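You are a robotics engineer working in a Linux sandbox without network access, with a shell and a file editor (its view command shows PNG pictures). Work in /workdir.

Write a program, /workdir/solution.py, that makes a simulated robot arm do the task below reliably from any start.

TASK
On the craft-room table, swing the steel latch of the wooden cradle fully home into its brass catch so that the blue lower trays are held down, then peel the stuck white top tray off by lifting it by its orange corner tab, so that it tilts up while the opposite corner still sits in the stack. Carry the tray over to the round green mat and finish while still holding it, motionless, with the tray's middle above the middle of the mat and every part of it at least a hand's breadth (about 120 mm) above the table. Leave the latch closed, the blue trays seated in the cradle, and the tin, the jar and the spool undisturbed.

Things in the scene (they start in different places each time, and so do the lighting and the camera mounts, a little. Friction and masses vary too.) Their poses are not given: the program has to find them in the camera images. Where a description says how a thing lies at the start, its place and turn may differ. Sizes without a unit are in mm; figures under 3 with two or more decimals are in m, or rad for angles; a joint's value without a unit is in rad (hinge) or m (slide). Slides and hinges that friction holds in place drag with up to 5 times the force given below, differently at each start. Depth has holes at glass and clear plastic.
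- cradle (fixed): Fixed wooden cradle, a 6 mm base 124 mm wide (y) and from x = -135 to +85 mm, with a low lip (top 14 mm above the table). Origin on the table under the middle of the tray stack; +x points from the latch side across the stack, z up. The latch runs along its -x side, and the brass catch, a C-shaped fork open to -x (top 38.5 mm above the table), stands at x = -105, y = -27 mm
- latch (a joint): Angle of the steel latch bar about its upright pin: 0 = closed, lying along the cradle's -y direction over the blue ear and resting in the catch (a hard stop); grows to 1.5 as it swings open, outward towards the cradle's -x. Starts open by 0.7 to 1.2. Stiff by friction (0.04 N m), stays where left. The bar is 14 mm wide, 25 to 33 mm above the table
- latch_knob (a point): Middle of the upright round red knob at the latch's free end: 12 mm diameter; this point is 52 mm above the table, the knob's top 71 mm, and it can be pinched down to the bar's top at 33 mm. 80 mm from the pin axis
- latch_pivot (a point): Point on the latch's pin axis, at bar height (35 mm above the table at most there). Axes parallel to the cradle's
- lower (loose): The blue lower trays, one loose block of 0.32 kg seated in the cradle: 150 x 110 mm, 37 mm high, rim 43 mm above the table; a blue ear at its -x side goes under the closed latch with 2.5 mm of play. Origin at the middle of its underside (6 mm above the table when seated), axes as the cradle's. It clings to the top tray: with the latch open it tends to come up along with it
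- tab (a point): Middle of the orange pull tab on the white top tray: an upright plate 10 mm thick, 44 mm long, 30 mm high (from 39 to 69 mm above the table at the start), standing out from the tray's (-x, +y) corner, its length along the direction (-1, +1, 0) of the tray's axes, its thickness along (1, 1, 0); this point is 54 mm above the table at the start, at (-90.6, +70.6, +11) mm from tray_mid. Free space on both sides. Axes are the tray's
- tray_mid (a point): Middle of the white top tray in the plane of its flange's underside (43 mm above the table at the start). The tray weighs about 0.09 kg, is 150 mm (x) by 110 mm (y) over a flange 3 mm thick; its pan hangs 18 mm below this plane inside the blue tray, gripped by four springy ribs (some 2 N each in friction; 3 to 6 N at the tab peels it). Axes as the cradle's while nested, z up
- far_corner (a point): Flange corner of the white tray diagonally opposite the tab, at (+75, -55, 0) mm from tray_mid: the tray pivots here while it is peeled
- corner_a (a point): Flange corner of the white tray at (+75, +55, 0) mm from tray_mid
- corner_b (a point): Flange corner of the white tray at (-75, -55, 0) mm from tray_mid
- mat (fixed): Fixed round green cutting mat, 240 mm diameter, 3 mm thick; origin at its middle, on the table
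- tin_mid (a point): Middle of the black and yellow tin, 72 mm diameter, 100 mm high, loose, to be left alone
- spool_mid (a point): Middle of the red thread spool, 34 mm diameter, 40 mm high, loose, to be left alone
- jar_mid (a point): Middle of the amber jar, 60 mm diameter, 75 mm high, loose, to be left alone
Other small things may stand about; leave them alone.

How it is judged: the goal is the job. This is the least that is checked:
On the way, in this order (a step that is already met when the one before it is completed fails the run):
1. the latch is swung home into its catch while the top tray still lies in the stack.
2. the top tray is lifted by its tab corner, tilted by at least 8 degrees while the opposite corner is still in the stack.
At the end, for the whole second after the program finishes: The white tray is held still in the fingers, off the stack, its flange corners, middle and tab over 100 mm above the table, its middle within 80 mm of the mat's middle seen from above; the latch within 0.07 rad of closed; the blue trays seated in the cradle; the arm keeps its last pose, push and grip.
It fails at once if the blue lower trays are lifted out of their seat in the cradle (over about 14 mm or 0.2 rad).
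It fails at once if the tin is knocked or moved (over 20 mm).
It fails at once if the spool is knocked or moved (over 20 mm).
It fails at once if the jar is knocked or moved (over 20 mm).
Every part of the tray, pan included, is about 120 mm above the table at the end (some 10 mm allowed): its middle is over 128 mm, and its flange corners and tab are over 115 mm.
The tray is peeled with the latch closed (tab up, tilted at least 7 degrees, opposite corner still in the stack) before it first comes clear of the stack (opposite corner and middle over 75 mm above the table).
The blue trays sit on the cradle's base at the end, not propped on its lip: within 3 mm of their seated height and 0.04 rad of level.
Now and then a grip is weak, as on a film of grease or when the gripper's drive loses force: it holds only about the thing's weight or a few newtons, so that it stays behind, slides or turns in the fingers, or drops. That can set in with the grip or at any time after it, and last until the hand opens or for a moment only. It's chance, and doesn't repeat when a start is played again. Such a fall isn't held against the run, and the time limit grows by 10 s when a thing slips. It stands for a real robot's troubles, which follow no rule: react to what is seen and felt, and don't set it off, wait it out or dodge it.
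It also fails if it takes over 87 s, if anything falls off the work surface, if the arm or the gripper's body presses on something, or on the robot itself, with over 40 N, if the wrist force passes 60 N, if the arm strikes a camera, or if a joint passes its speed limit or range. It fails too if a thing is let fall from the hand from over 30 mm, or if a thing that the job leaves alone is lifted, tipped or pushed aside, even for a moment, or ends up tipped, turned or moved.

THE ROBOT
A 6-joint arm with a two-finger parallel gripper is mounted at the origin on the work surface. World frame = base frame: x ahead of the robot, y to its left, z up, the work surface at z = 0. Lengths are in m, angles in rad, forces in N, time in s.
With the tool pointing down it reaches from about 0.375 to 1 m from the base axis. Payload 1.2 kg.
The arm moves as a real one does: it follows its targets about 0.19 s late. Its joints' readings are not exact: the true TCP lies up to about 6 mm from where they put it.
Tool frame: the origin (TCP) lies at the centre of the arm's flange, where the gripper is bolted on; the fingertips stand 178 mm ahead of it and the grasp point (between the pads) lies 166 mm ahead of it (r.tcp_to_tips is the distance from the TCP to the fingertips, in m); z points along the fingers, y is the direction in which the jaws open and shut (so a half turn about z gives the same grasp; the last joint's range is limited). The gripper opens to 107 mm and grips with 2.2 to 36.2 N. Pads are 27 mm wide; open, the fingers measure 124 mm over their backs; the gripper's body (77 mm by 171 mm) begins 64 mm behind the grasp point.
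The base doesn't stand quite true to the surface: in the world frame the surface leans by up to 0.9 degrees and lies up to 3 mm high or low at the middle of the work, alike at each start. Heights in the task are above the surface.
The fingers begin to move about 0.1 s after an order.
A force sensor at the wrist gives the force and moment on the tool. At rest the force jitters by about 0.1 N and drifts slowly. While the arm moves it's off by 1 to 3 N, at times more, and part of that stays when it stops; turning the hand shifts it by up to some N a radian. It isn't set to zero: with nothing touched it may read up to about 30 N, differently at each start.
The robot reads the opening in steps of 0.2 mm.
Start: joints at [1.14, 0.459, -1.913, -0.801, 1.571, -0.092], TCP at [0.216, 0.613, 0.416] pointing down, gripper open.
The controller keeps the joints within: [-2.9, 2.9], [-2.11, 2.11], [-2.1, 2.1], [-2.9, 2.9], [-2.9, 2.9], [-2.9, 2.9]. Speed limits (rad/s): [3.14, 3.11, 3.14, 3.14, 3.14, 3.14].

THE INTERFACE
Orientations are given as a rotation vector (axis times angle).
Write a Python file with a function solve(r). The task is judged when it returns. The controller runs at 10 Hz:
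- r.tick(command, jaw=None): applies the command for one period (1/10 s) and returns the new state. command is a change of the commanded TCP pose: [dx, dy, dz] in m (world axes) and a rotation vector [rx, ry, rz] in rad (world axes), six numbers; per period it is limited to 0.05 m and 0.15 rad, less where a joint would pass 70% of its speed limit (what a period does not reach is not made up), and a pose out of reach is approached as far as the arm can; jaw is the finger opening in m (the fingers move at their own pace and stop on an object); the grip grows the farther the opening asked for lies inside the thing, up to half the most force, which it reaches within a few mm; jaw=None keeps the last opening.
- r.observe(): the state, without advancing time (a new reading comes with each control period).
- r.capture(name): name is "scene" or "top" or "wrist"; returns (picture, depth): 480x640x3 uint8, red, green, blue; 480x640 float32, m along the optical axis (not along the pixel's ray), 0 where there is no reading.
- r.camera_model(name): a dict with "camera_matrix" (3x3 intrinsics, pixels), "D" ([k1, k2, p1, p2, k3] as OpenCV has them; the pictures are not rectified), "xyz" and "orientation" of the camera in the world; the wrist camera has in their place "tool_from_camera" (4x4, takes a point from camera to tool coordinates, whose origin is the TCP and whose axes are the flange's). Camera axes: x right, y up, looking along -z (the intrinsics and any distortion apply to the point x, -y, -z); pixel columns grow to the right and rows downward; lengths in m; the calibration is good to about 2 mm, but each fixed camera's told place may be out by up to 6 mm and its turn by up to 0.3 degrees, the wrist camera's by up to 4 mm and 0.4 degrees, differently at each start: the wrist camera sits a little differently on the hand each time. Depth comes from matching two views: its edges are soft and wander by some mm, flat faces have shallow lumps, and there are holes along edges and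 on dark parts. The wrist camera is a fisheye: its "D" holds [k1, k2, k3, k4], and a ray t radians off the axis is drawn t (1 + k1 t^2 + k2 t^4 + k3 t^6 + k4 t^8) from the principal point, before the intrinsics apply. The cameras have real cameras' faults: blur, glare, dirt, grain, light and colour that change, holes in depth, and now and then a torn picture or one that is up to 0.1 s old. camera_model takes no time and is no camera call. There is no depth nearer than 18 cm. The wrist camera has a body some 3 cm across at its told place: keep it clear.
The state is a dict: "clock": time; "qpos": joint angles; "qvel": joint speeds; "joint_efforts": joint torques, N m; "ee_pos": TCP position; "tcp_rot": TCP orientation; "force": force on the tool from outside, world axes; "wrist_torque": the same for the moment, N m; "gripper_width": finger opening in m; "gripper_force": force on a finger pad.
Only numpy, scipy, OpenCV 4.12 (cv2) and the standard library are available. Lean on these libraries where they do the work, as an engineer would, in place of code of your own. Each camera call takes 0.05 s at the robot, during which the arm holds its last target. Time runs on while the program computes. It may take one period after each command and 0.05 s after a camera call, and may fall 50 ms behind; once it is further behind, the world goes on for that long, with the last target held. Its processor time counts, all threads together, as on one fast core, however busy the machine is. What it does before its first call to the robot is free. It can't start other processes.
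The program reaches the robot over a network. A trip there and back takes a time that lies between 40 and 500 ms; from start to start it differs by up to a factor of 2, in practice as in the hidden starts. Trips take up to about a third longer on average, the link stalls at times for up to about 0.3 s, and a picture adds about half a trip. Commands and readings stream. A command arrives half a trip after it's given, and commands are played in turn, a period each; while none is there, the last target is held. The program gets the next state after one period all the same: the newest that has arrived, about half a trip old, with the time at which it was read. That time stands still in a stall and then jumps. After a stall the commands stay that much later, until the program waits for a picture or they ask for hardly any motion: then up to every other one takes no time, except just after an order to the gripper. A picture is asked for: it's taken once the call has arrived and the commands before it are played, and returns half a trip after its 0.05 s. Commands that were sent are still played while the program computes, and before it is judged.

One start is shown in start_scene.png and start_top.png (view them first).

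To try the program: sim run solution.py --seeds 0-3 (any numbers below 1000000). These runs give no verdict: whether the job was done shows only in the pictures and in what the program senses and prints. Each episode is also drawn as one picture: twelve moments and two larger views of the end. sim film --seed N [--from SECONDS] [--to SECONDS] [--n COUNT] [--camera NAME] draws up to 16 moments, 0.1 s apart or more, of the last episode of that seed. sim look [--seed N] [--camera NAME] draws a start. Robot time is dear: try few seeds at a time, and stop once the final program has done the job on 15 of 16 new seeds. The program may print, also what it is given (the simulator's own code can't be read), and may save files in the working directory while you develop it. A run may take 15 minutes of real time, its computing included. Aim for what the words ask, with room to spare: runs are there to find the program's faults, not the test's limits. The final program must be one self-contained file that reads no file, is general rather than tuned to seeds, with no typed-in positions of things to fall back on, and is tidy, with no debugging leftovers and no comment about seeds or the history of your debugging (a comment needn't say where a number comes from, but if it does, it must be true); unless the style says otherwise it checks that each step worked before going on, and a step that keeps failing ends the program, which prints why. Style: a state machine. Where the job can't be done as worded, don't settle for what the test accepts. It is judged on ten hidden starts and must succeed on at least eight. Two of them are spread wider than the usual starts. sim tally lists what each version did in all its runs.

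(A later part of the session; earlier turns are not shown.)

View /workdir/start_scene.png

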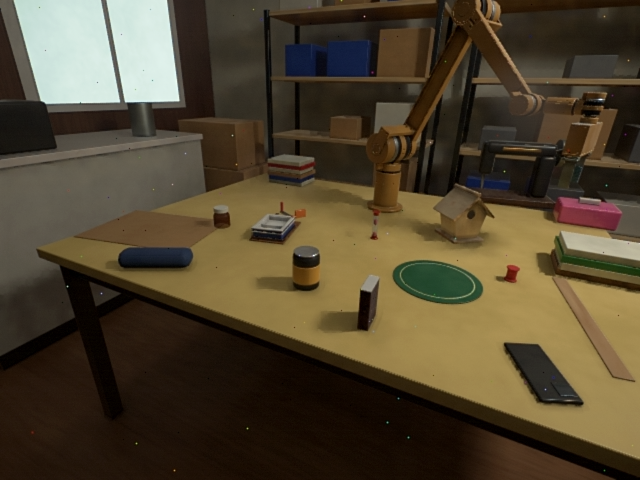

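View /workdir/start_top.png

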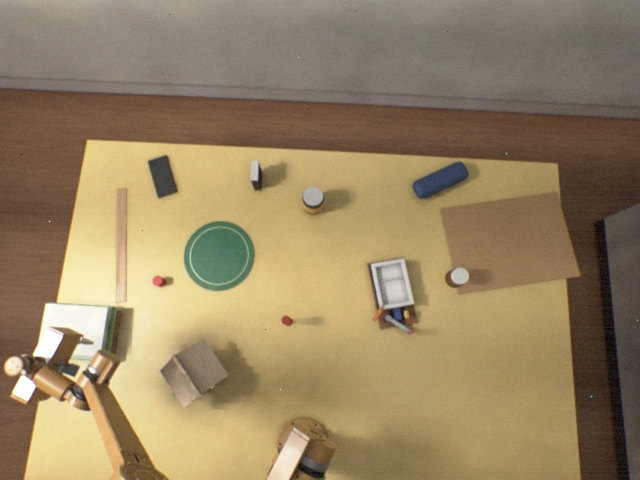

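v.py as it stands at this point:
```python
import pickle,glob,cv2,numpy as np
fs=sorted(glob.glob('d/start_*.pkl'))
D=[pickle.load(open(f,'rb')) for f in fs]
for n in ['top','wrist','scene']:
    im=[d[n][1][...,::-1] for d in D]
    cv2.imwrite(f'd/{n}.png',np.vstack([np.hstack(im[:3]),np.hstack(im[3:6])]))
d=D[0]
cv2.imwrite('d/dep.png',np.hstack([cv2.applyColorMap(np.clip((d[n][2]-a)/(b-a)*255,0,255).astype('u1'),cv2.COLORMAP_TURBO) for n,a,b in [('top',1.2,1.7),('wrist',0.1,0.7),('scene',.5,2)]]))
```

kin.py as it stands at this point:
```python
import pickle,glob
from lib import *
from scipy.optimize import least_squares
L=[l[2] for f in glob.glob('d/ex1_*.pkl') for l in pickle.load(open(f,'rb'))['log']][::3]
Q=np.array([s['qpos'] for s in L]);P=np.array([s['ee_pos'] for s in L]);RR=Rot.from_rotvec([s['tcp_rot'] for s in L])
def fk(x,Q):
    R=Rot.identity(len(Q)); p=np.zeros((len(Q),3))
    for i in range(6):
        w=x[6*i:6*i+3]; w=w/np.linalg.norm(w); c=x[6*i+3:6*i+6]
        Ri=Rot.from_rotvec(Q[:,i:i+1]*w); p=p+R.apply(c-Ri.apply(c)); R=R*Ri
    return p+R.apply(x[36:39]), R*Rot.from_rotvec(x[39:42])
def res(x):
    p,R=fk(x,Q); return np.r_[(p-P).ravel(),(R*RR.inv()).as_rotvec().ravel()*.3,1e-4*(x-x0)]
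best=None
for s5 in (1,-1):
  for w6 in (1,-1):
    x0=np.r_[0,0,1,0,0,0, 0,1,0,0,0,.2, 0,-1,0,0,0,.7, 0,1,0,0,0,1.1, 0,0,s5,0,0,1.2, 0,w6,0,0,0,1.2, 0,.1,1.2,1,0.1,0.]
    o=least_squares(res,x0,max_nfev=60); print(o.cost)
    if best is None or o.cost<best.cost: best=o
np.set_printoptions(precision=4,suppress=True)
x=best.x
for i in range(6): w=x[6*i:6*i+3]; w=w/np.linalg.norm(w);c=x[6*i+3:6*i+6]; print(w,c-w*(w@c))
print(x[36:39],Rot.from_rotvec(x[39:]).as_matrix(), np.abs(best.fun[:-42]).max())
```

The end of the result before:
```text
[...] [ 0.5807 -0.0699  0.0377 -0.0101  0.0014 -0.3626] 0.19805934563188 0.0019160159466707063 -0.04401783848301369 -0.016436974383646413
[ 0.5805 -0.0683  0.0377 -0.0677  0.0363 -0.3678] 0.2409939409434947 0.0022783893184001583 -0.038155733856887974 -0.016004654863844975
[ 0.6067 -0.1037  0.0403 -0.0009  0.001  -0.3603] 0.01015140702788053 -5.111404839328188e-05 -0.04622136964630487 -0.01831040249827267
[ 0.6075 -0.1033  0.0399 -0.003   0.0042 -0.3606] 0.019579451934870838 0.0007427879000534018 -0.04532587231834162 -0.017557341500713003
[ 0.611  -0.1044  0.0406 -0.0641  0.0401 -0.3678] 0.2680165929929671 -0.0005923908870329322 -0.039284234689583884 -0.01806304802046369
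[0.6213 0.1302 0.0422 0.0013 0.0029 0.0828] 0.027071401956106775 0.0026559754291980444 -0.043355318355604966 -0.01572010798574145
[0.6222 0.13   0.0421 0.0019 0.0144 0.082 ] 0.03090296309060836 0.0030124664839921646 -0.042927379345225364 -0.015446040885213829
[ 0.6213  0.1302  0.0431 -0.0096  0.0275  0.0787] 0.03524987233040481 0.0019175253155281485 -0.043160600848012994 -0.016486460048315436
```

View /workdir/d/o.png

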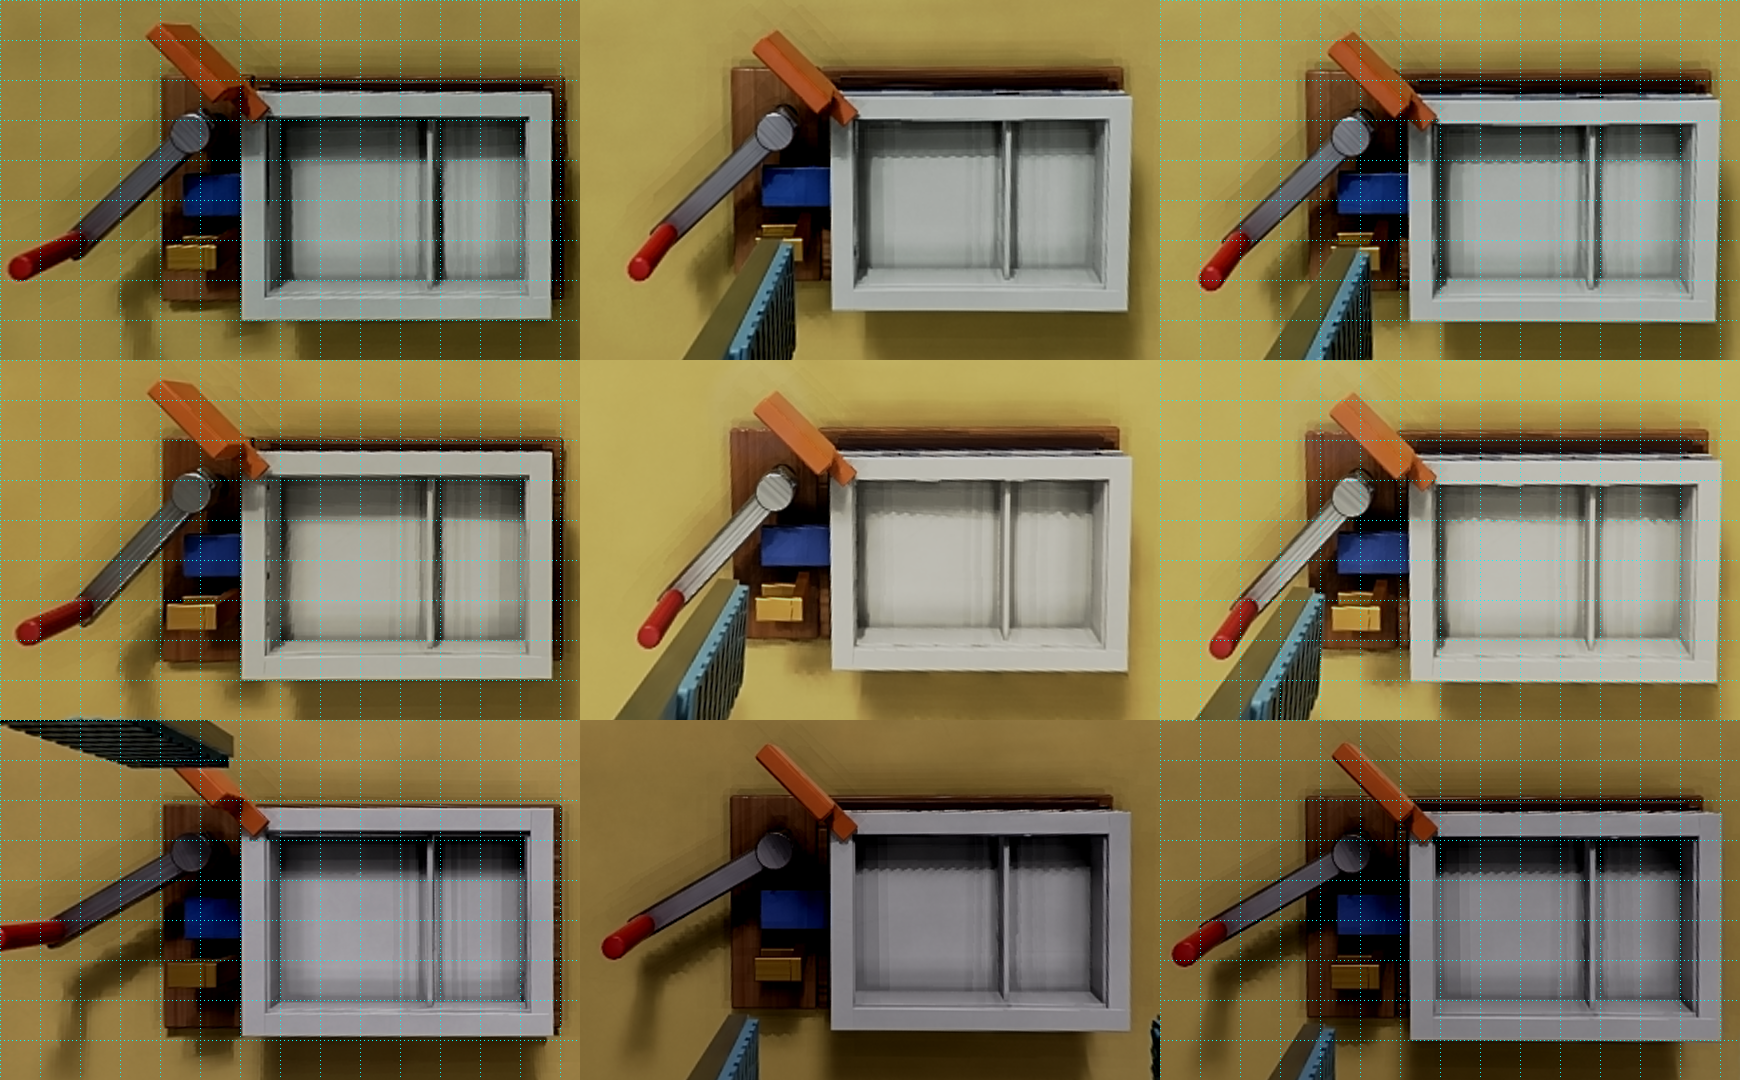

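```bash
cd /workdir; cat > p1.py <<'E'
"""Close the cradle's latch, peel the white tray off by its tab and hold it over the mat.

The job is a state machine (class Job).  Poses are 4x4 matrices in the world frame.  The
"hand" frame has the tool's axes and its origin at the grasp point between the pads.
"""
import cv2
import numpy as np
from scipy.interpolate import PchipInterpolator
from scipy.ndimage import gaussian_filter1d, map_coordinates
from scipy.optimize import differential_evolution, least_squares
from scipy.spatial.transform import Rotation

# The parts, in the tray's frame (origin in the middle of the flange's underside).
HALF_X, HALF_Y, FLANGE_TOP, PAN_DEPTH = 0.075, 0.055, 0.003, 0.018
TAB = np.array([-0.0906, 0.0706, 0.011])
TAB_INWARD = np.array([1.0, -1.0, 0.0]) / np.sqrt(2)    # along the tab, towards the tray
TAB_NORMAL = np.array([1.0, 1.0, 0.0]) / np.sqrt(2)
FAR_CORNER = np.array([HALF_X, -HALF_Y, 0.0])
SEAT_HEIGHT = 0.043                                     # of the nested tray, above the table
LATCH_PIN = np.array([-0.105, 0.033, 0.0])              # y measured in wrist pictures
LATCH_ARM, KNOB_RADIUS, MAT_RADIUS = 0.080, 0.006, 0.120

# The arm; its link lengths were fitted to joint and TCP readings.
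SHOULDER, LINKS, SIDE_OFFSET, FLANGE = 0.2636, np.array([0.5184, 0.3791, 0.1538]), 0.060, 0.0402
FLANGE_AXES = np.array([[0.0, -1, 0], [0, 0, -1], [1, 0, 0]])
JOINT_LIMITS = np.array([2.9, 2.11, 2.1, 2.9, 2.9, 2.9])
GRASP_POINT = 0.166
PERIOD = 0.1

UP = np.array([0.0, 0.0, 1.0])
HALF_TURN_X = np.diag([1.0, -1.0, -1.0])


class StepFailed(Exception):
    """A step did not have the effect it should have had."""


# ---------------------------------------------------------------- geometry

def rot(vector):
    return Rotation.from_rotvec(vector).as_matrix()


def rotvec(matrix):
    return Rotation.from_matrix(matrix).as_rotvec()


def pose(rotation=np.eye(3), position=(0, 0, 0)):
    out = np.eye(4)
    out[:3, :3], out[:3, 3] = rotation, position
    return out


def shift(offset):
    return pose(position=offset)


def turn_about(point, vector):
    return pose(rot(vector), point - rot(vector) @ point)


def apply(frame, points):
    return np.asarray(points) @ frame[:3, :3].T + frame[:3, 3]


def pointing_down(yaw):
    return rot(yaw * UP) @ HALF_TURN_X


def heading(vector):
    return np.arctan2(vector[1], vector[0])


def ramp(value, low, high):
    return np.clip((value - low) / (high - low), 0, 1)


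def blend(start, end):
    """The straight way between two poses, as a function of 0..1."""
    turn = rotvec(end[:3, :3] @ start[:3, :3].T)
    return lambda s: pose(rot(s * turn) @ start[:3, :3], (1 - s) * start[:3, 3] + s * end[:3, 3])


def forward_kinematics(q):
    pitch = np.cumsum([q[1], -q[2], q[3]])
    base = rot(q[0] * UP)
    axes = base @ Rotation.from_euler("YZY", [pitch[2], q[4], -q[5]]).as_matrix() @ FLANGE_AXES
    wrist = base @ [LINKS @ np.sin(pitch), SIDE_OFFSET, SHOULDER + LINKS @ np.cos(pitch)]
    return pose(axes, wrist + (FLANGE + GRASP_POINT) * axes[:, 2])


def inverse_kinematics(hand):
    """Joints for a hand pose with the wrist folded back (joint 5 negative)."""
    wrist = apply(hand, [0, 0, -FLANGE - GRASP_POINT])
    reach = np.sqrt(wrist[0] ** 2 + wrist[1] ** 2 - SIDE_OFFSET ** 2)
    base = heading(wrist) - np.arctan2(SIDE_OFFSET, reach)
    a, b, c = Rotation.from_matrix(rot(-base * UP) @ hand[:3, :3] @ FLANGE_AXES.T).as_euler("YZY")
    pitch = a % (2 * np.pi) + np.pi
    upper, fore, last = LINKS
    x, z = reach - last * np.sin(pitch), wrist[2] - SHOULDER - last * np.cos(pitch)
    elbow = np.arccos(np.clip((x * x + z * z - upper ** 2 - fore ** 2) / (2 * upper * fore), -1, 1))
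    lift = np.arctan2(x, z) - np.arctan2(fore * np.sin(elbow), upper + fore * np.cos(elbow))
    return np.array([base, lift, -elbow, pitch - lift - elbow, -b, -c % (2 * np.pi) - np.pi])


def joint_margin(hand):
    return np.min(JOINT_LIMITS - np.abs(inverse_kinematics(hand)))


# ---------------------------------------------------------------- seeing

class View:
    """One picture with its depth, rectified to a pinhole camera, and where it was taken from."""

    def __init__(self, model, picture, depth, tcp):
        matrix, distortion = model["camera_matrix"], np.asarray(model["D"], float)
        if "tool_from_camera" in model:
            camera = tcp @ model["tool_from_camera"]
            self.matrix = matrix + [[0, 0, 80], [0, 0, 50], [0, 0, 0]]
            maps = cv2.fisheye.initUndistortRectifyMap(
                matrix, distortion, np.eye(3), self.matrix, (800, 540), cv2.CV_32FC1)
        else:
            camera = pose(rot(model["orientation"]), model["xyz"])
            self.matrix = matrix
            maps = cv2.initUndistortRectifyMap(
                matrix, distortion, np.eye(3), matrix, (640, 480), cv2.CV_32FC1)
        self.axes, self.origin, self.tool_axes = camera[:3, :3] @ HALF_TURN_X, camera[:3, 3], tcp[:3, :3]
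        self.depth = cv2.remap(depth, *maps, cv2.INTER_NEAREST)
        picture = cv2.GaussianBlur(cv2.remap(picture, *maps, cv2.INTER_LINEAR).astype(np.float32), (0, 0), 0.8)
        red, green, blue = cv2.split(picture)
        self.pale = np.minimum(np.minimum(red, green), blue)
        greyness = self.pale / (np.maximum(np.maximum(red, green), blue) + 8)
        table = min(np.median(greyness[::8, ::8]), 0.55)
        redness = (red - np.maximum(green, blue)) / (red + 8)
        self.white = ramp(greyness, table + 0.1, table + 0.25)
        self.red = ramp(redness, 0.58, 0.72) * ramp(red, 15, 40)
        self.orange = ramp(redness, 0.33, 0.43) * ramp(redness, 0.8, 0.7) * ramp(red, 30, 70)
        self.green = ramp((green - red) / (green + red + 8), 0.0, 0.12) * (green > blue)

    def project(self, points):
        """Pixels and depths of world points."""
        image = (points - self.origin) @ (self.matrix @ self.axes.T).T
        return image[..., :2] / image[..., 2:], image[..., 2]

    def rays(self, pixels):
        """World directions of pixels, scaled to unit depth."""
        back = self.axes @ np.linalg.inv(self.matrix)
        return pixels @ back[:, :2].T + back[:, 2]

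    def cloud(self):
        rows, columns = np.indices(self.depth.shape)
        return self.origin + self.rays(np.dstack([columns, rows])) * self.depth[..., None]

    @staticmethod
    def sample(image, pixels, method=cv2.INTER_LINEAR):
        """Values of an image at a 2-D array of pixels, 0 outside it."""
        return cv2.remap(image.astype(np.float32, copy=False), pixels.astype(np.float32), None, method)


class TableMap:
    """The table seen from above: its plane, the heights of things on it, the cradle and the mat."""
    CELL = 0.004

    def __init__(self, view):
        self.view = view
        cloud, seen = view.cloud(), view.depth > 0
        level = cloud[seen & (np.abs(cloud[..., 2]) < 0.03)][::20]
        design = np.c_[level[:, :2], np.ones(len(level))]
        self.plane = least_squares(lambda c: design @ c - level[:, 2], np.zeros(3),
                                   loss="soft_l1", f_scale=0.003).x
        self.normal = np.r_[-self.plane[:2], 1] / np.hypot(1, np.linalg.norm(self.plane[:2]))
        heights = np.where(seen, cloud[..., 2] - self.surface(cloud), 0).astype(np.float32)
        self.heights = cv2.medianBlur(heights, 3)
        tall = seen & (self.heights > 0.03) & (np.abs(self.heights - heights) < 0.02)
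        self.things = cloud[tall & (heights < 0.26)]
        self.grid = np.dstack(np.meshgrid(np.arange(0.1, 1.1, self.CELL),
                                          np.arange(-0.7, 0.7, self.CELL), indexing="ij"))

    def surface(self, points):
        return points[..., :2] @ self.plane[:2] + self.plane[2]

    def _from_above(self, image, height):
        points = np.dstack([self.grid, self.surface(self.grid) + height])
        return self.view.sample(image, self.view.project(points)[0])

    def _match(self, layers, templates):
        """Best mean correlation of templates with map layers, and the point on the table where it is."""
        scores = np.mean([cv2.matchTemplate(layer, template.astype(np.float32), cv2.TM_CCOEFF_NORMED)
                          for layer, template in zip(layers, templates)], axis=0)
        row, column = np.unravel_index(scores.argmax(), scores.shape)
        point = self.grid[row + len(templates[0]) // 2, column + len(templates[0]) // 2]
        return scores.max(), np.r_[point, self.surface(point)]

    def find_mat(self):
        u, v = np.mgrid[-35:36, -35:36] * self.CELL
        score, middle = self._match([self._from_above(self.view.green, 0)], [np.hypot(u, v) < MAT_RADIUS])
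        if score < 0.55:
            raise StepFailed(f"no green mat in the top picture (best match {score:.2f})")
        return middle

    def find_stack(self):
        """Rough pose of the nested tray."""
        layers = [np.clip(self._from_above(self.heights, 0.04), 0, 0.08), self._from_above(self.view.pale, 0.04)]
        u, v = np.mgrid[-35:36, -35:36] * self.CELL
        found = []
        for yaw in np.radians(np.arange(-180, 180, 6)):
            x, y = u * np.cos(yaw) + v * np.sin(yaw), v * np.cos(yaw) - u * np.sin(yaw)
            tray = (np.abs(x) < HALF_X) & (np.abs(y) < HALF_Y)
            base = (np.abs(x + 0.025) < 0.110) & (np.abs(y) < 0.062) & ~tray
            tab = (np.abs(x + y - TAB[0] - TAB[1]) < 0.010) & (np.abs(y - x - TAB[1] + TAB[0]) < 0.031)
            templates = [np.maximum(tray | tab, 0.35 * base), 1.0 * tray - (base | tab)]
            found.append((*self._match(layers, templates), yaw))
        score, middle, yaw = max(found, key=lambda entry: entry[0])
        if score < 0.5:
            raise StepFailed(f"no cradle in the top picture (best match {score:.2f})")
        self.dbg = sorted([(round(float(f[0]),2), round(np.degrees(f[2])), tuple(np.round(f[1][:2],2).tolist())) for f in found if abs(f[2]-yaw)>.5], reverse=True)[:1], score
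        return pose(rot(np.cross(UP, self.normal)) @ rot(yaw * UP), middle + SEAT_HEIGHT * UP)


def rectangle(half_x, half_y, z, count):
    """Points along the four sides of a rectangle, and their outward normals."""
    along = np.linspace(-0.85, 0.85, count)
    sides = [(np.array([a, b, 0.0]), np.array([b, a, 0.0])) for a, b in ((1, 0), (-1, 0), (0, 1), (0, -1))]
    points = [(out + s * side) * [half_x, half_y, 0] + z * UP for out, side in sides for s in along]
    return np.array(points), np.repeat([out for out, _ in sides], count, axis=0)


FLANGE_POINTS = rectangle(HALF_X - 0.006, HALF_Y - 0.006, FLANGE_TOP, 10)[0]
PAN_POINTS = np.array([(x, y, 0.001 - PAN_DEPTH) for x in np.linspace(-0.045, 0.045, 6)
                       for y in np.linspace(-0.027, 0.027, 4)])
BESIDE_POINTS = rectangle(HALF_X + 0.007, HALF_Y + 0.007, FLANGE_TOP, 10)[0]
TAB_POINTS = np.array([TAB + s * TAB_INWARD + z * UP for s in np.linspace(-0.017, 0.017, 4) for z in (0, 0.012)])
OUTLINE, OUTLINE_NORMALS = rectangle(HALF_X, HALF_Y, FLANGE_TOP - 0.0005, 24)


def tray_agreement(view, rotations, positions, use_colour):
    """How well a view bears out each of many tray poses: positive for, negative against."""
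    def look(points):
        pixels, depth = view.project(points @ rotations.transpose(0, 2, 1) + positions[:, None])
        measured = view.sample(view.depth, pixels, cv2.INTER_NEAREST)
        return pixels, measured > 0, measured - depth

    pixels, seen, gap = look(np.vstack([FLANGE_POINTS, PAN_POINTS]))
    score = np.mean(seen * (ramp(np.abs(gap), 0.018, 0.002) - ramp(gap, 0.010, 0.025)), axis=1)
    beside, seen, gap = look(BESIDE_POINTS)
    score -= 0.5 * np.mean(seen * ramp(np.abs(gap), 0.012, 0.004), axis=1)
    if use_colour:
        score += view.sample(view.white, pixels).mean(axis=1) - view.sample(view.white, beside).mean(axis=1)
        score += 0.5 * view.sample(view.orange, look(TAB_POINTS)[0]).mean(axis=1)
    return score


def search_tray(views, guess, spread, use_colour=True):
    """Best tray pose near a guess, and its score.

    spread bounds the tab's shift and the turn about the tab, in the axes (along the tab, across it, up).
    """
    axes = guess[:3, :3] @ np.c_[TAB_INWARD, TAB_NORMAL, UP]

    def poses(changes):
        turns = Rotation.from_euler("ZYX", changes[:, :2:-1]).as_matrix()
        rotations = axes @ turns @ axes.T @ guess[:3, :3]
        return rotations, apply(guess, TAB) + changes[:, :3] @ axes.T - rotations @ TAB

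    def cost(changes):
        return -sum(tray_agreement(view, *poses(changes.T), use_colour) for view in views)

    best = differential_evolution(cost, [(-s, s) for s in spread], popsize=25, maxiter=60, tol=0.003, rng=0,
                                  x0=np.zeros(6), polish=False, vectorized=True, updating="deferred")
    rotations, positions = poses(best.x[None])
    return pose(rotations[0], positions[0]), -best.fun


def fit_outline(view, guess, tilt_doubt):
    """Refine a tray pose on the flange's outer edge in a wrist picture."""
    def changed(change):
        return pose(rot(change[3:]) @ guess[:3, :3], guess[:3, 3] + change[:3])

    def pixels_of(change, points=OUTLINE):
        return view.project(apply(changed(change), points))[0]

    def misfit(change):
        return np.r_[np.sum((pixels_of(change) - edges) * normals, axis=1),
                     change[3:5] / tilt_doubt, change[2] / 0.003]

    change = np.zeros(6)
    for span in (10, 5, 3):
        pixels = pixels_of(change)
        along = pixels_of(change, OUTLINE + 0.001 * np.cross(UP, OUTLINE_NORMALS)) - pixels
        normals = along @ [[0, 1], [-1, 0]] / np.linalg.norm(along, axis=1, keepdims=True)
        normals *= np.sign(np.sum(normals * (pixels - pixels.mean(axis=0)), axis=1, keepdims=True))
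        steps = np.arange(-span, span + 0.1, 0.25)
        lines = pixels[:, None] + steps[:, None] * normals[:, None]
        profiles = map_coordinates(view.pale, [lines[..., 1], lines[..., 0]], order=1, mode="nearest")
        falls = -gaussian_filter1d(profiles, 3, order=1, axis=1)
        edges = pixels + steps[falls.argmax(axis=1), None] * normals
        change = least_squares(misfit, change, loss="cauchy", f_scale=span / 4, x_scale=0.001).x
    on_edge = (np.abs(misfit(change)[:len(OUTLINE)]) < 1.5) & (falls.max(axis=1) > 0.5)
    view.dbg = on_edge.reshape(4,-1).mean(1)
    if on_edge.mean() < 0.6:
        raise StepFailed(f"only {on_edge.mean():.0%} of the tray's outline was found")
    return changed(change)


def knob_position(angle):
    """Axis of the latch's knob at flange height, in the nested tray's frame."""
    return LATCH_PIN - LATCH_ARM * np.stack([np.sin(angle), np.cos(angle), 0 * angle], axis=-1)


def measure_latch(views, stack):
    """The latch angle that puts the knob on red in the pictures."""
    angles = np.arange(-0.15, 1.6, 0.004)
    knobs = apply(stack, knob_position(angles)[:, None] + np.linspace(-0.003, 0.024, 8)[:, None] * UP)
    scores = np.mean([view.sample(cv2.GaussianBlur(view.red, (0, 0), 4), view.project(knobs)[0]).mean(axis=1)
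                      for view in views], axis=0)
    views[0].dbg2 = scores.max()
    if scores.max() < 0.3:
        raise StepFailed("the latch's red knob was not found")
    return angles[scores.argmax()]
E
cat > t1.py <<'E'
from p1 import *
import pickle,glob,time
np.set_printoptions(precision=4,suppress=True,linewidth=170)
def V(sh):
    s=sh[3] if len(sh)>3 else None
    return View(sh[0],sh[1],sh[2],pose(rot(s['tcp_rot']),s['ee_pos']) if s else np.eye(4))
if __name__=='__main__':
  for f in sorted(glob.glob('d/start_*.pkl')):
    t=time.time(); m=TableMap(V(pickle.load(open(f,'rb'))['top'])); T=m.find_stack(); print(T[:3,3],heading(T[:,0]),m.dbg,m.find_mat(),time.time()-t)
    th=m.things; k=np.hypot(th[:,0]-.38,th[:,1]-.08)<.05; k2=np.hypot(th[:,0]-.2,th[:,1]-.33)<.15; print('   hourglass',th[k,2].max(initial=0),'bird',th[k2,2].max(initial=0))
  rows=[]
  for f in sorted(glob.glob('d/ex1_*.pkl')):
    D=pickle.load(open(f,'rb')); G=TableMap(V(D['shots'][1])).find_stack()
    for i in (2,3,4):
        t=time.time(); v=V(D['shots'][i]); T,sc=search_tray([v],G,[.03,.03,.015,.001,.001,.2]); t1=time.time()-t; F=fit_outline(v,T,.002)
        print(T[:3,3],round(sc,2),F[:3,3],rotvec(F[:3,:3]),v.dbg,round(measure_latch([v],F),3),v.dbg2,round(t1,2),round(time.time()-t,2))
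        if i==4: rows.append(np.hstack([np.dstack([v.white,v.orange,v.red])*255,np.dstack([v.pale]*3)]))
  cv2.imwrite('d/o.png',np.vstack(rows))
E
OMP_NUM_THREADS=1 python3 t1.py
```

View /workdir/d/o.png

```text
[ 0.58   -0.224   0.0421] -0.4188494919668221 ([(0.73, 156, (0.58, -0.22))], np.float32(0.8577137)) [0.544  0.516  0.0063] 0.2181568145751953
   hourglass 0.10165863018557442 bird 0.19044333638076516
[0.624  0.12   0.0521] 0.10474075925213729 ([(0.71, -174, (0.62, 0.12))], np.float32(0.84061146)) [0.524  0.556  0.0119] 0.2621572017669678
   hourglass 0.0 bird 0.1938081979236932
[0.592  0.172  0.0471] 0.41890095316993853 ([(0.65, -156, (0.59, 0.17))], np.float32(0.82787526)) [0.556  0.548  0.0093] 0.25477147102355957
   hourglass 0.0 bird 0.19113484092104605
[ 0.62   -0.108   0.0406] -0.41885828049834173 ([(0.68, 162, (0.62, -0.11))], np.float32(0.8277018)) [0.548  0.54   0.0033] 0.21091842651367188
   hourglass 0.10087147144464126 bird 0.18571742764616972
[0.532  0.244  0.0446] -0.2094093191672502 ([(0.61, 18, (0.54, 0.25))], np.float32(0.7707159)) [ 0.78   -0.348  -0.0052] 0.2212975025177002
   hourglass 0.10027632423125699 bird 0.0
[ 0.576  -0.076   0.0449] -0.4188644477646579 ([(0.68, 156, (0.58, -0.08))], np.float32(0.81754416)) [0.912 0.24  0.001] 0.198866605758667
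   hourglass 0.0 bird 0.1881438820000072
[ 0.5788 -0.0713  0.037 ] 2.5 [ 0.5799 -0.0701  0.0378] [ 0.005   0.0096 -0.3657] [1.     0.9583 1.     1.    ] 0.814 0.6025343 0.08 0.09
[ 0.5778 -0.0718  0.0369] 2.49 [ 0.5807 -0.07    0.0378] [-0.013   0.0071 -0.363 ] [1.     0.9583 1.     1.    ] 0.814 0.77718836 0.08 0.1
[ 0.5791 -0.0701  0.0374] 2.45 [ 0.5801 -0.0685  0.0372] [-0.084  -0.0039 -0.3558] [0.7083 0.9583 1.     1.    ] 0.798 0.811594 0.08 0.09
[ 0.6056 -0.1063  0.0374] 2.5 [ 0.6067 -0.1038  0.0409] [ 0.0084  0.005  -0.3611] [1. 1. 1. 1.] 0.758 0.5645631 0.06 0.07
[ 0.6056 -0.1059  0.0383] 2.5 [ 0.6075 -0.1034  0.0405] [ 0.0068  0.0046 -0.3612] [1.     0.9583 1.     1.    ] 0.758 0.7849307 0.07 0.08
[ 0.6112 -0.1088  0.0389] 2.37 [ 0.6111 -0.1042  0.0417] [-0.0544  0.051  -0.3726] [1.     0.9583 1.     1.    ] 0.714 0.7002611 0.08 0.09
[0.6191 0.1291 0.0429] 2.5 [0.6214 0.1302 0.0427] [0.0052 0.0082 0.0823] [1. 1. 1. 1.] 1.066 0.6884618 0.07 0.08
[0.6236 0.1271 0.0418] 2.31 [0.6221 0.13   0.0427] [0.0045 0.0088 0.0823] [1. 1. 1. 1.] 1.066 0.85966164 0.1 0.11
[0.6208 0.1317 0.0426] 2.5 [0.6212 0.13   0.0428] [-0.0198  0.0105  0.0804] [1.     0.9583 1.     1.    ] 1.05 0.93005425 0.12 0.13
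[ WARN:0@3.239] global loadsave.cpp:1063 imwrite_ Unsupported depth image for selected encoder is fallbacked to CV_8U.
```

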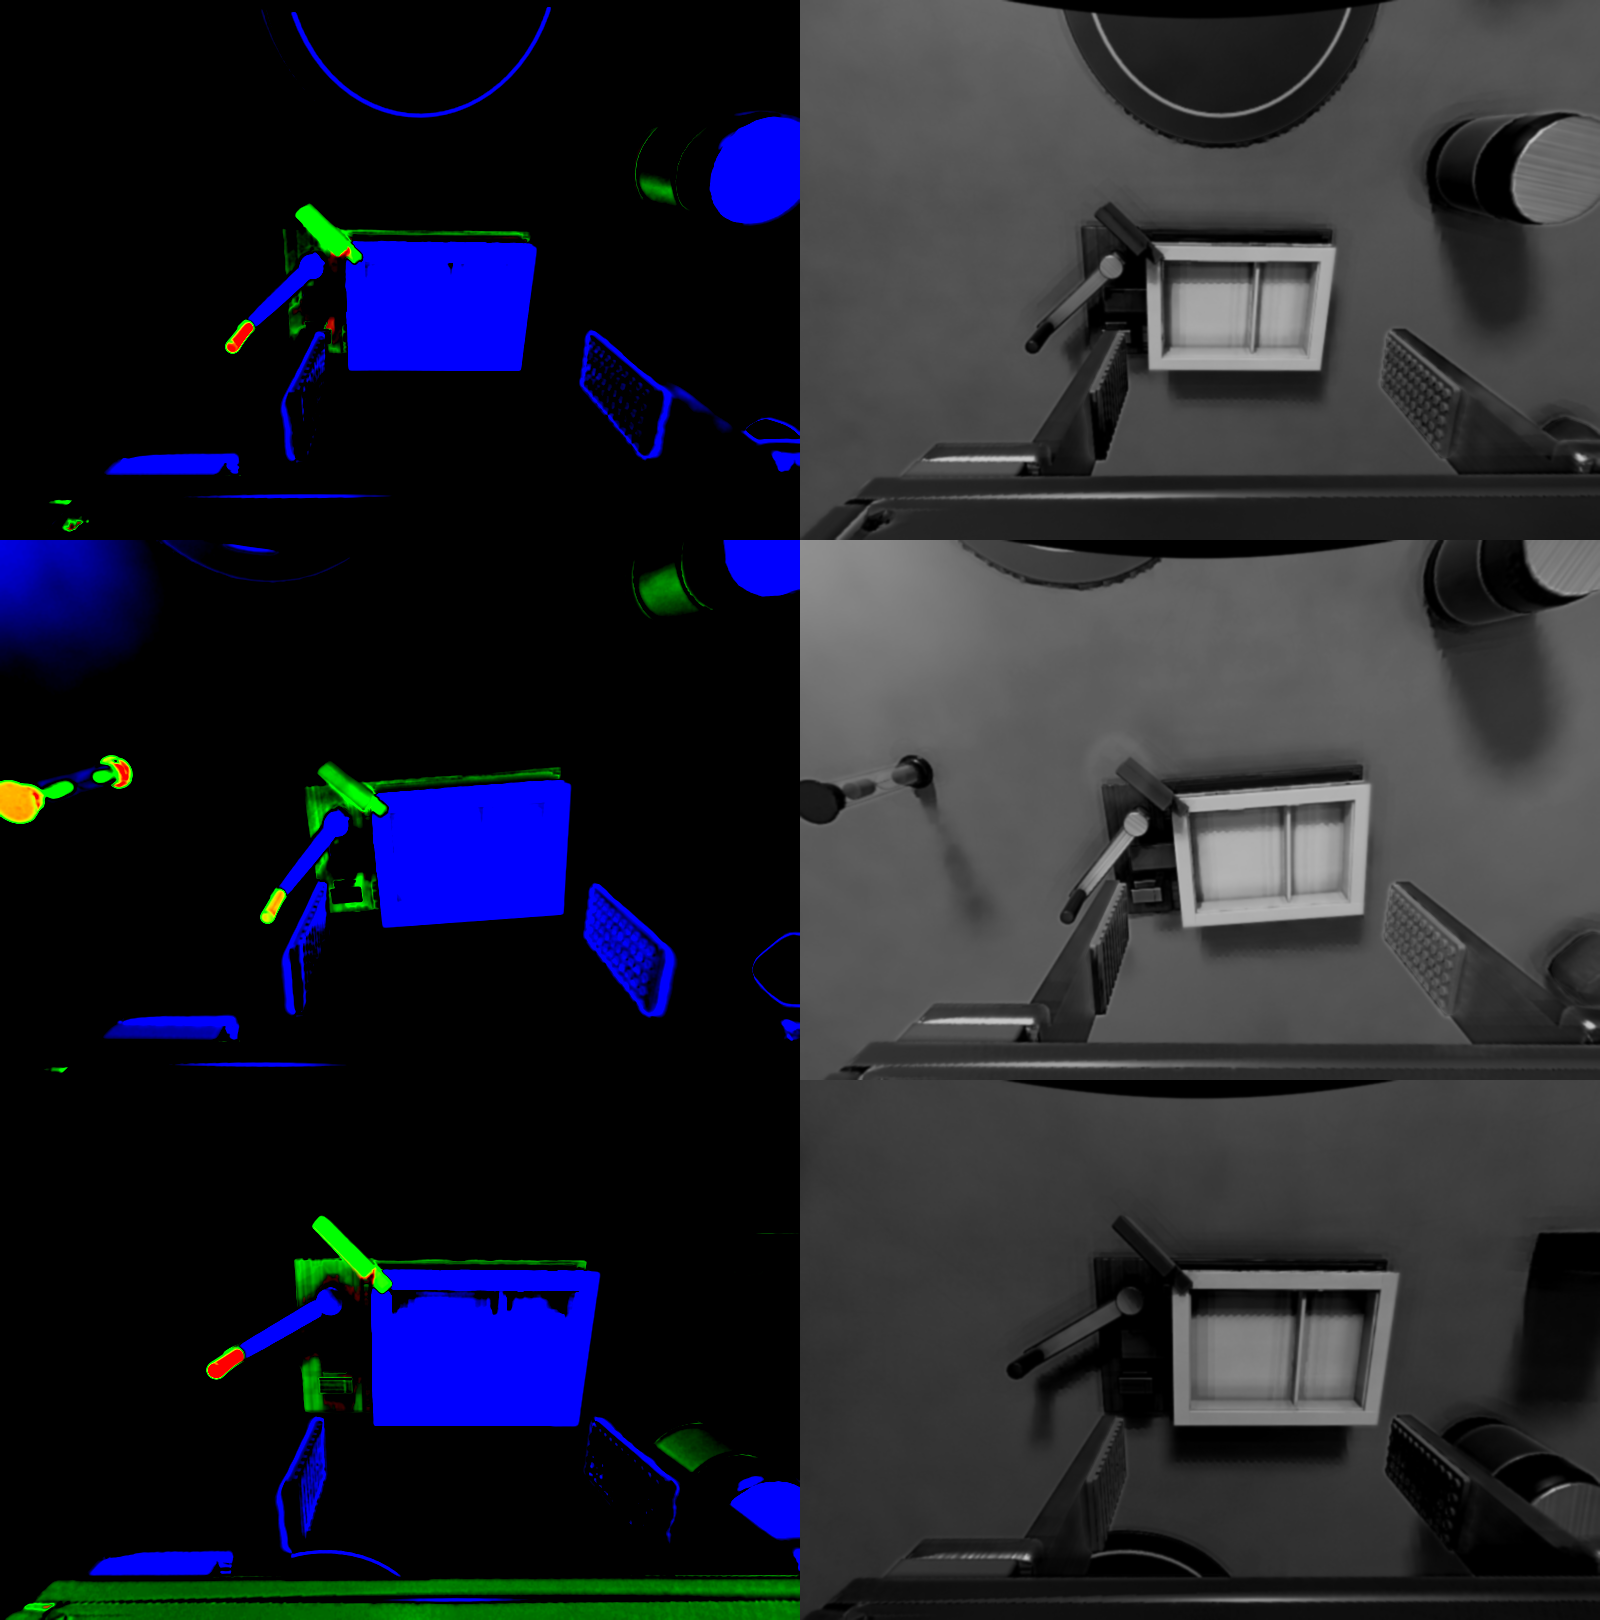

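```bash
cd /workdir; python3 - <<'E'
s=open('p1.py').read()
a=s.index('    def _match('); b=s.index('    def find_stack')
s=s[:a]+'''    def _peak(self, scores):
        """The best of a map of template scores, and the point on the table where it is."""
        row, column = np.unravel_index(scores.argmax(), scores.shape)
        point = self.grid[row + self.REACH, column + self.REACH]
        return scores.max(), np.r_[point, self.surface(point)]

    def find_mat(self):
        disc = np.hypot(*self.patch) < MAT_RADIUS
        template = np.where(disc, 1 / disc.sum(), -1 / (~disc).sum()).astype(np.float32)
        score, middle = self._peak(cv2.matchTemplate(self._from_above(self.view.green, 0), template, cv2.TM_CCORR))
        self.dbgm = score
        if score < 0.3:
            raise StepFailed(f"no green mat in the top picture (best match {score:.2f})")
        return middle

'''+s[b:]
s=s.replace("    CELL = 0.004\n","    CELL, REACH = 0.004, 35      # size of a map cell; a template's half width in cells\n")
s=s.replace('''indexing="ij"))
''','''indexing="ij"))
        self.patch = np.mgrid[-self.REACH:self.REACH + 1, -self.REACH:self.REACH + 1] * self.CELL
''')
s=s.replace("        u, v = np.mgrid[-35:36, -35:36] * self.CELL\n","        u, v = self.patch\n")
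s=s.replace("            found.append((*self._match(layers, templates), yaw))\n","""            scores = np.mean([cv2.matchTemplate(layer, template.astype(np.float32), cv2.TM_CCOEFF_NORMED)
                              for layer, template in zip(layers, templates)], axis=0)
            found.append((*self._peak(scores), yaw))
""")
s=s.replace('''        return np.r_[np.sum((pixels_of(change) - edges) * normals, axis=1),
                     change[3:5] / tilt_doubt, change[2] / 0.003]
''','''        return np.sum((pixels_of(change) - edges) * normals, axis=1)

    def residuals(change, scale):
        return np.r_[scale * np.arctan(misfit(change) / scale), change[3:5] / tilt_doubt, change[2] / 0.003]
''')
s=s.replace('least_squares(misfit, change, loss="cauchy", f_scale=span / 4, x_scale=0.001).x','least_squares(residuals, change, x_scale=0.001, args=(span / 3,)).x')
s=s.replace("misfit(change)[:len(OUTLINE)]","misfit(change)")
open('p1.py','w').write(s)
E
cat > p2.py <<'E'


# ---------------------------------------------------------------- moving

class Arm:
    """Streams smooth hand motions to the robot and keeps track of the commanded pose."""

    def __init__(self, robot):
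        self.robot = robot
        self.state = robot.observe()
        self.target = self.measured()
        self.camera_offset = np.zeros(3)      # error of the wrist camera's told place, in tool axes

    def tcp(self):
        return pose(rot(self.state["tcp_rot"]), self.state["ee_pos"])

    def measured(self):
        return self.tcp() @ shift(GRASP_POINT * UP)

    def step(self, hand, jaw=None):
        travel = apply(hand, -GRASP_POINT * UP) - apply(self.target, -GRASP_POINT * UP)
        self.state = self.robot.tick(np.r_[travel, rotvec(hand[:3, :3] @ self.target[:3, :3].T)], jaw)
        self.target = hand

    def wait(self, seconds, jaw=None):
        """Hold still; returns the mean wrist force."""
        forces = []
        for _ in range(round(seconds / PERIOD)):
            self.step(self.target, jaw)
            forces.append(self.state["force"])
        return np.mean(forces, axis=0)

    def settle(self):
        """Wait until the arm has come to rest on its target."""
        resting = 0
        for _ in range(30):
            clock = self.state["clock"]
            self.step(self.target)
            if np.abs(self.state["qvel"]).max() > 0.012:
                resting = 0
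            elif np.abs(self.measured() - self.target).max() < 0.0012:
                return
            elif self.state["clock"] > clock:
                resting += 1
            if resting > 10:
                break
        self.target = self.measured()

    def follow(self, way, speed=0.25, turn_rate=1.1, jaw=None, stop=None):
        """Run along way(0..1), easing in and out.  Returns False if stop() ended it early."""
        samples = [way(s) for s in np.linspace(0, 1, 21)]
        seconds = 20 * max(
            max(np.linalg.norm(b[:3, 3] - a[:3, 3]) / speed,
                np.linalg.norm(rotvec(b[:3, :3] @ a[:3, :3].T)) / turn_rate)
            for a, b in zip(samples, samples[1:]))
        easing = np.minimum(np.arange(1, 5) / 4, 1)
        rates = np.convolve(np.ones(int(seconds / PERIOD) + 1), np.ones(4))
        for s in np.cumsum(rates) / rates.sum():
            self.step(way(s), jaw)
            if stop is not None and stop():
                return False
        return True

    def sweep(self, way, **options):
        """Follow a way of hand poses, provided that the arm can reach all of it."""
        if min(joint_margin(way(s)) for s in np.linspace(0, 1, 16)[1:]) < 0.005:
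            raise StepFailed("a planned motion is out of the arm's reach")
        return self.follow(way, **options)

    def move(self, hand, **options):
        return self.sweep(blend(self.target, hand), **options)

    def swing(self, hand, **options):
        """Move by blending the joints, which never takes the last joint across its limit."""
        start, end = inverse_kinematics(self.target), inverse_kinematics(hand)
        return self.sweep(lambda s: forward_kinematics(start + s * (end - start)), **options)

    def fold_wrist(self, hand):
        """Go from the start to a hand pose, turning joint 5 through zero high above the table.

        With the wrist stretched out as at the start, the elbow's limit keeps a downward hand
        some 0.6 m from the base; folded back, it reaches the latch and the tab.  While joint 5
        passes zero, where the arm is singular, the other wrist joints nearly stand still.
        """
        start, end = self.state["qpos"], inverse_kinematics(hand)
        knots = [start]
        for share, fifth in ((0.42, 0.3), (0.58, -0.3)):
            knots.append([start[0] + share * (end[0] - start[0]), 0.40, -1.45, np.pi - 1.85, fifth, end[5] / 2])
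        joints = PchipInterpolator([0, 0.44, 0.56, 1], knots + [end])
        self.follow(lambda s: forward_kinematics(joints(s)), speed=0.45, turn_rate=1.3)
        self.settle()
        if self.state["qpos"][4] > 0:
            raise StepFailed("the wrist did not fold back")

    def look(self, camera):
        picture, depth = self.robot.capture(camera)
        self.state = self.robot.observe()
        view = View(self.robot.camera_model(camera), picture, depth, self.tcp())
        if camera == "wrist":
            view.origin = view.origin + view.tool_axes @ self.camera_offset
        return view


def viewpoint(point, yaw, distance=0.115):
    """A hand pose from which the wrist camera looks straight down on a point, clear of the fingers."""
    upright = pose(pointing_down(yaw), point + distance * UP) @ shift([-0.06, 0.0235, 0])
    sideways = np.cross(point, UP) / np.linalg.norm(point[:2])
    leaning = [turn_about(point, lean * sideways) @ upright for lean in np.arange(0, 0.5, 0.05)]
    return next((hand for hand in leaning if inverse_kinematics(hand)[3] < 2.6), leaning[-1])
E
cat > p3.py <<'E'

def solve(r):
    arm=Arm(r); P=lambda *a: print('%.1f'%arm.state['clock'],*a)
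    table=TableMap(arm.look('top')); G=table.find_stack(); mat=table.find_mat(); a=heading(G[:,0]); P(G[:3,3],a,mat)
    spot=apply(G,[-.045,0,0])
    arm.fold_wrist(viewpoint(spot,a+np.pi/2)); P('folded',arm.state['qpos'],np.abs(arm.measured()-viewpoint(spot,a+np.pi/2)).max())
    views=[];fits=[]
    for yaw in (a+np.pi/2,a-np.pi/2):
        arm.swing(viewpoint(spot,yaw),turn_rate=1.35); arm.settle()
        v=arm.look('wrist'); T,sc=search_tray([v],G,[.03,.03,.015,.001,.001,.2]); F=fit_outline(v,T,.002); views.append(v); fits.append(F)
        P(sc,F[:3,3],rotvec(F[:3,:3]),v.dbg,measure_latch([v],F))
    A=views[0].tool_axes-views[1].tool_axes
    d=np.r_[np.linalg.lstsq(A[:,:2],fits[1][:3,3]-fits[0][:3,3],rcond=None)[0],0]; arm.camera_offset=d; P('offset',d)
    for v,F in zip(views,fits): v.origin=v.origin+v.tool_axes@d; F[:3,3]+=v.tool_axes@d
    S=blend(*fits)(.5); th=measure_latch(views,S); P(S[:3,3],th)
    def cage(t,z=.020): return S@pose(pointing_down(-np.pi/2-t),knob_position(np.array(t))+z*UP)
    arm.swing(cage(th,.06),jaw=.036); arm.settle(); arm.look('wrist')
    arm.move(cage(th),speed=.06); arm.settle(); f0=arm.wait(.6,.016); arm.look('wrist'); P('caged')
    arm.sweep(lambda s:cage(th*(1-s)+.02*s),speed=.04); arm.settle(); P('near',arm.wait(.3)-f0,arm.state['gripper_width'],arm.state['gripper_force'])
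    for t in np.arange(0.0,-.1,-.0125):
        arm.step(cage(t)); arm.wait(.6); f=arm.wait(.2)-f0; P(t,f@S[:3,:3],arm.state['gripper_width'],arm.state['gripper_force'],(arm.measured()-arm.target)[:3,3]@S[:3,:3])
        if abs(f@S[:3,0])>9: break
    arm.look('wrist')
    arm.move(cage(0),jaw=.026); arm.move(cage(0,.06),speed=.1); arm.swing(viewpoint(spot,a-np.pi/2),jaw=.034); arm.settle()
    v=arm.look('wrist'); F=fit_outline(v,S,.002); P('latch',measure_latch([v],S),F[:3,3]-S[:3,3])
    opts=[pose(rot(-.3*TAB_NORMAL)@pointing_down(y),TAB+.002*TAB_INWARD-.001*UP) for y in (-np.pi/4,3*np.pi/4)]
    P([inverse_kinematics(S@g) for g in opts])
    g=opts[0] if joint_margin(S@opts[0])>.25 and inverse_kinematics(S@opts[0])[5]<0 else opts[1]
    arm.swing(S@shift(.06*UP)@g); arm.settle(); arm.look('wrist')
    arm.move(S@g,speed=.06); arm.settle(); f0=arm.wait(.3); arm.look('wrist'); arm.wait(1.2,0.); P('grip',(arm.wait(.2)-f0)@(S@g)[:3,:3],arm.state['gripper_width'],arm.state['gripper_force'])
    arm.look('wrist')
    peel=lambda t:S@turn_about(FAR_CORNER,t*TAB_NORMAL)
    arm.sweep(lambda s:peel(.38*s)@g,speed=.025); arm.settle(); P('peeled',arm.wait(.2)-f0); [arm.look(c) for c in ('wrist','scene')]
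    arm.move(shift(.04*UP)@peel(.38)@g,speed=.025); arm.settle(); P('lifted',arm.wait(.2)-f0); [arm.look(c) for c in ('wrist','scene')]
    H=shift(.115*UP)@S
    arm.move(H@g,speed=.1); arm.settle(); [arm.look(c) for c in ('wrist','scene','top')]
    E=pose(rot((heading(mat)-heading(S[:3,3]))*UP)@S[:3,:3],mat+.165*UP)
    arm.move(E@g,speed=.2); arm.settle(); [arm.look(c) for c in ('wrist','scene','top')]; P('end',arm.state['qpos'],arm.wait(.2)-f0)
    r.extra=dict(S=S,g=g,d=d,E=E,H=H)
E
cat > rec.py <<'E'

_solve=solve
def solve(r):
    import pickle,traceback
    np.set_printoptions(precision=4,suppress=True,linewidth=170)
    class Rec:
        tcp_to_tips=r.tcp_to_tips
        def __init__(s): s.log=[]; s.shots=[]; s.extra=None; s.jaw=.107
        def observe(s): return r.observe()
        def camera_model(s,n): return r.camera_model(n)
        def tick(s,c,jaw=None):
            if jaw is not None: s.jaw=jaw
            if 'inject' in globals(): jaw=inject(s,c,s.jaw)
            st=r.tick(c,jaw); s.log.append((np.array(c),s.jaw,st)); return st
        def capture(s,n):
            im=r.capture(n); s.shots.append((r.camera_model(n),im[0],im[1],r.observe(),n)); return im
    p=Rec()
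    try: _solve(p)
    except Exception: print(traceback.format_exc())
    name='d/run_%s_%.3f.pkl'%(TAG,r.camera_model('top')['xyz'][0]*1000); print(name)
    pickle.dump(dict(log=p.log,shots=p.shots,extra=p.extra),open(name,'wb'))
E
(cat p1.py p2.py p3.py; echo "TAG='a'"; cat rec.py) > dev.py
OMP_NUM_THREADS=1 python3 t1.py 2>&1 | grep -v hourg
cat > t2.py <<'E'
from dev import *
np.set_printoptions(precision=3,suppress=True,linewidth=170)
class Fake:
    def __init__(s): s.q=np.array([1.14,0.459,-1.913,-0.801,1.571,-0.092]); s.H=forward_kinematics(s.q); s.t=0; s.cs=[]; s.Hs=[]
    def observe(s): return dict(qpos=s.q,qvel=np.zeros(6),clock=s.t,ee_pos=apply(s.H,-.166*UP),tcp_rot=rotvec(s.H[:3,:3]),force=np.zeros(3))
    def tick(s,c,j=None):
        p=apply(s.H,-.166*UP)+c[:3]; s.H=pose(rot(c[3:])@s.H[:3,:3],p)@shift(.166*UP); s.t+=.1
        def f(q): H=forward_kinematics(q); return np.r_[H[:3,3]-s.H[:3,3],rotvec(H[:3,:3]@s.H[:3,:3].T),1e-3*(q-s.q)]
        q=least_squares(f,s.q).x; s.cs.append(np.r_[np.linalg.norm(c[:3]),np.linalg.norm(c[3:]),abs(q-s.q)]); s.q=q; s.Hs.append(s.H); return s.observe()
for spot,a in [((.53,-.25,.043),.4),((.48,.25,.043),-.4),((.62,0,.043),0),((.45,-.3,.043),-.6)]:
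    r=Fake(); arm=Arm(r); arm.fold_wrist(viewpoint(np.array(spot),a+np.pi/2)); print(r.t,r.q,np.max(r.cs,0))
    pts=np.array([(x,y,z) for x in (-.04,.04) for y in (-.086,.086) for z in (-.064,-.166)]+[(0,.06,.012),(0,-.06,.012),(.095,-.02,-.146)])
    print(np.array([apply(H,pts)[:,2].min() for H in r.Hs[::3]]))
E
python3 t2.py
```

```text
[ WARN:0@3.007] global loadsave.cpp:1063 imwrite_ Unsupported depth image for selected encoder is fallbacked to CV_8U.
[ 0.58   -0.224   0.0421] -0.4188494919668221 ([(0.73, 156, (0.58, -0.22))], np.float32(0.8577137)) [0.568  0.244  0.0036] 0.20978760719299316
[0.624  0.12   0.0521] 0.10474075925213729 ([(0.71, -174, (0.62, 0.12))], np.float32(0.84061146)) [ 0.524  -0.192   0.0086] 0.1944727897644043
[0.592  0.172  0.0471] 0.41890095316993853 ([(0.65, -156, (0.59, 0.17))], np.float32(0.82787526)) [ 0.632  -0.048   0.0009] 0.18459463119506836
[ 0.62   -0.108   0.0406] -0.41885828049834173 ([(0.68, 162, (0.62, -0.11))], np.float32(0.8277018)) [0.62   0.248  0.0006] 0.1816854476928711
[0.532  0.244  0.0446] -0.2094093191672502 ([(0.61, 18, (0.54, 0.25))], np.float32(0.7707159)) [ 0.54   -0.108  -0.0014] 0.18385958671569824
[ 0.576  -0.076   0.0449] -0.4188644477646579 ([(0.68, 156, (0.58, -0.08))], np.float32(0.81754416)) [0.652  0.16   0.0028] 0.1892697811126709
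[ 0.5788 -0.0713  0.037 ] 2.5 [ 0.5799 -0.0701  0.0379] [ 0.005   0.0096 -0.3656] [1.     0.9583 1.     1.    ] 0.814 0.6025717 0.07 0.08
[ 0.5778 -0.0718  0.0369] 2.49 [ 0.5807 -0.0701  0.038 ] [ 0.0048  0.0102 -0.3646] [1.     0.9583 1.     1.    ] 0.814 0.7774675 0.08 0.09
[ 0.5791 -0.0701  0.0374] 2.45 [ 0.5794 -0.0705  0.0373] [ 0.0043  0.0111 -0.3652] [1.     0.9583 1.     1.    ] 0.81 0.8156678 0.07 0.09
[ 0.6056 -0.1063  0.0374] 2.5 [ 0.6067 -0.1038  0.0408] [ 0.0084  0.0051 -0.361 ] [1. 1. 1. 1.] 0.758 0.5646832 0.06 0.07
[ 0.6056 -0.1059  0.0383] 2.5 [ 0.6075 -0.1034  0.0405] [ 0.0071  0.0047 -0.3612] [1.     0.9583 1.     1.    ] 0.754 0.78498626 0.07 0.08
[ 0.6112 -0.1088  0.0389] 2.37 [ 0.611  -0.1037  0.0395] [ 0.0067  0.0056 -0.3605] [1.     0.9583 1.     0.    ] 0.726 0.7227396 0.08 0.1
[0.6191 0.1291 0.0429] 2.5 [0.6214 0.1302 0.0427] [0.0052 0.0082 0.0822] [1. 1. 1. 1.] 1.066 0.68849534 0.06 0.07
[0.6236 0.1271 0.0418] 2.31 [0.6221 0.13   0.0427] [0.0045 0.0087 0.0823] [1. 1. 1. 1.] 1.066 0.85964584 0.08 0.1
[0.6208 0.1317 0.0426] 2.5 [0.6211 0.1299 0.043 ] [0.0039 0.0089 0.0826] [1.     0.9583 1.     1.    ] 1.054 0.9298896 0.11 0.13
5.699999999999996 [-0.575  0.969 -1.076  2.568 -1.584  0.596] [0.027 0.125 0.046 0.041 0.033 0.151 0.104 0.028]
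[0.236 0.229 0.245 0.284 0.322 0.35  0.369 0.382 0.386 0.386 0.386 0.382 0.369 0.348 0.325 0.285 0.222 0.172 0.149]
6.699999999999992 [ 0.253  0.823 -1.475  2.415 -1.571  2.224] [0.013 0.127 0.02  0.026 0.028 0.128 0.088 0.074]
[0.236 0.227 0.23  0.25  0.283 0.308 0.337 0.362 0.379 0.387 0.388 0.388 0.388 0.382 0.366 0.339 0.305 0.268 0.216 0.174 0.15  0.145 0.146]
6.099999999999994 [-0.196  0.973 -1.08   2.562 -1.59   1.376] [0.019 0.126 0.033 0.039 0.031 0.141 0.097 0.053]
[0.236 0.228 0.237 0.266 0.3   0.331 0.361 0.384 0.396 0.397 0.397 0.397 0.391 0.373 0.344 0.307 0.266 0.21  0.166 0.144 0.142]
6.299999999999994 [-0.801  0.906 -1.281  2.525 -1.571  1.37 ] [0.027 0.126 0.047 0.033 0.03  0.137 0.094 0.051]
[0.236 0.228 0.236 0.263 0.297 0.325 0.355 0.38  0.394 0.397 0.397 0.397 0.393 0.381 0.355 0.32  0.28  0.228 0.18  0.151 0.146]
```

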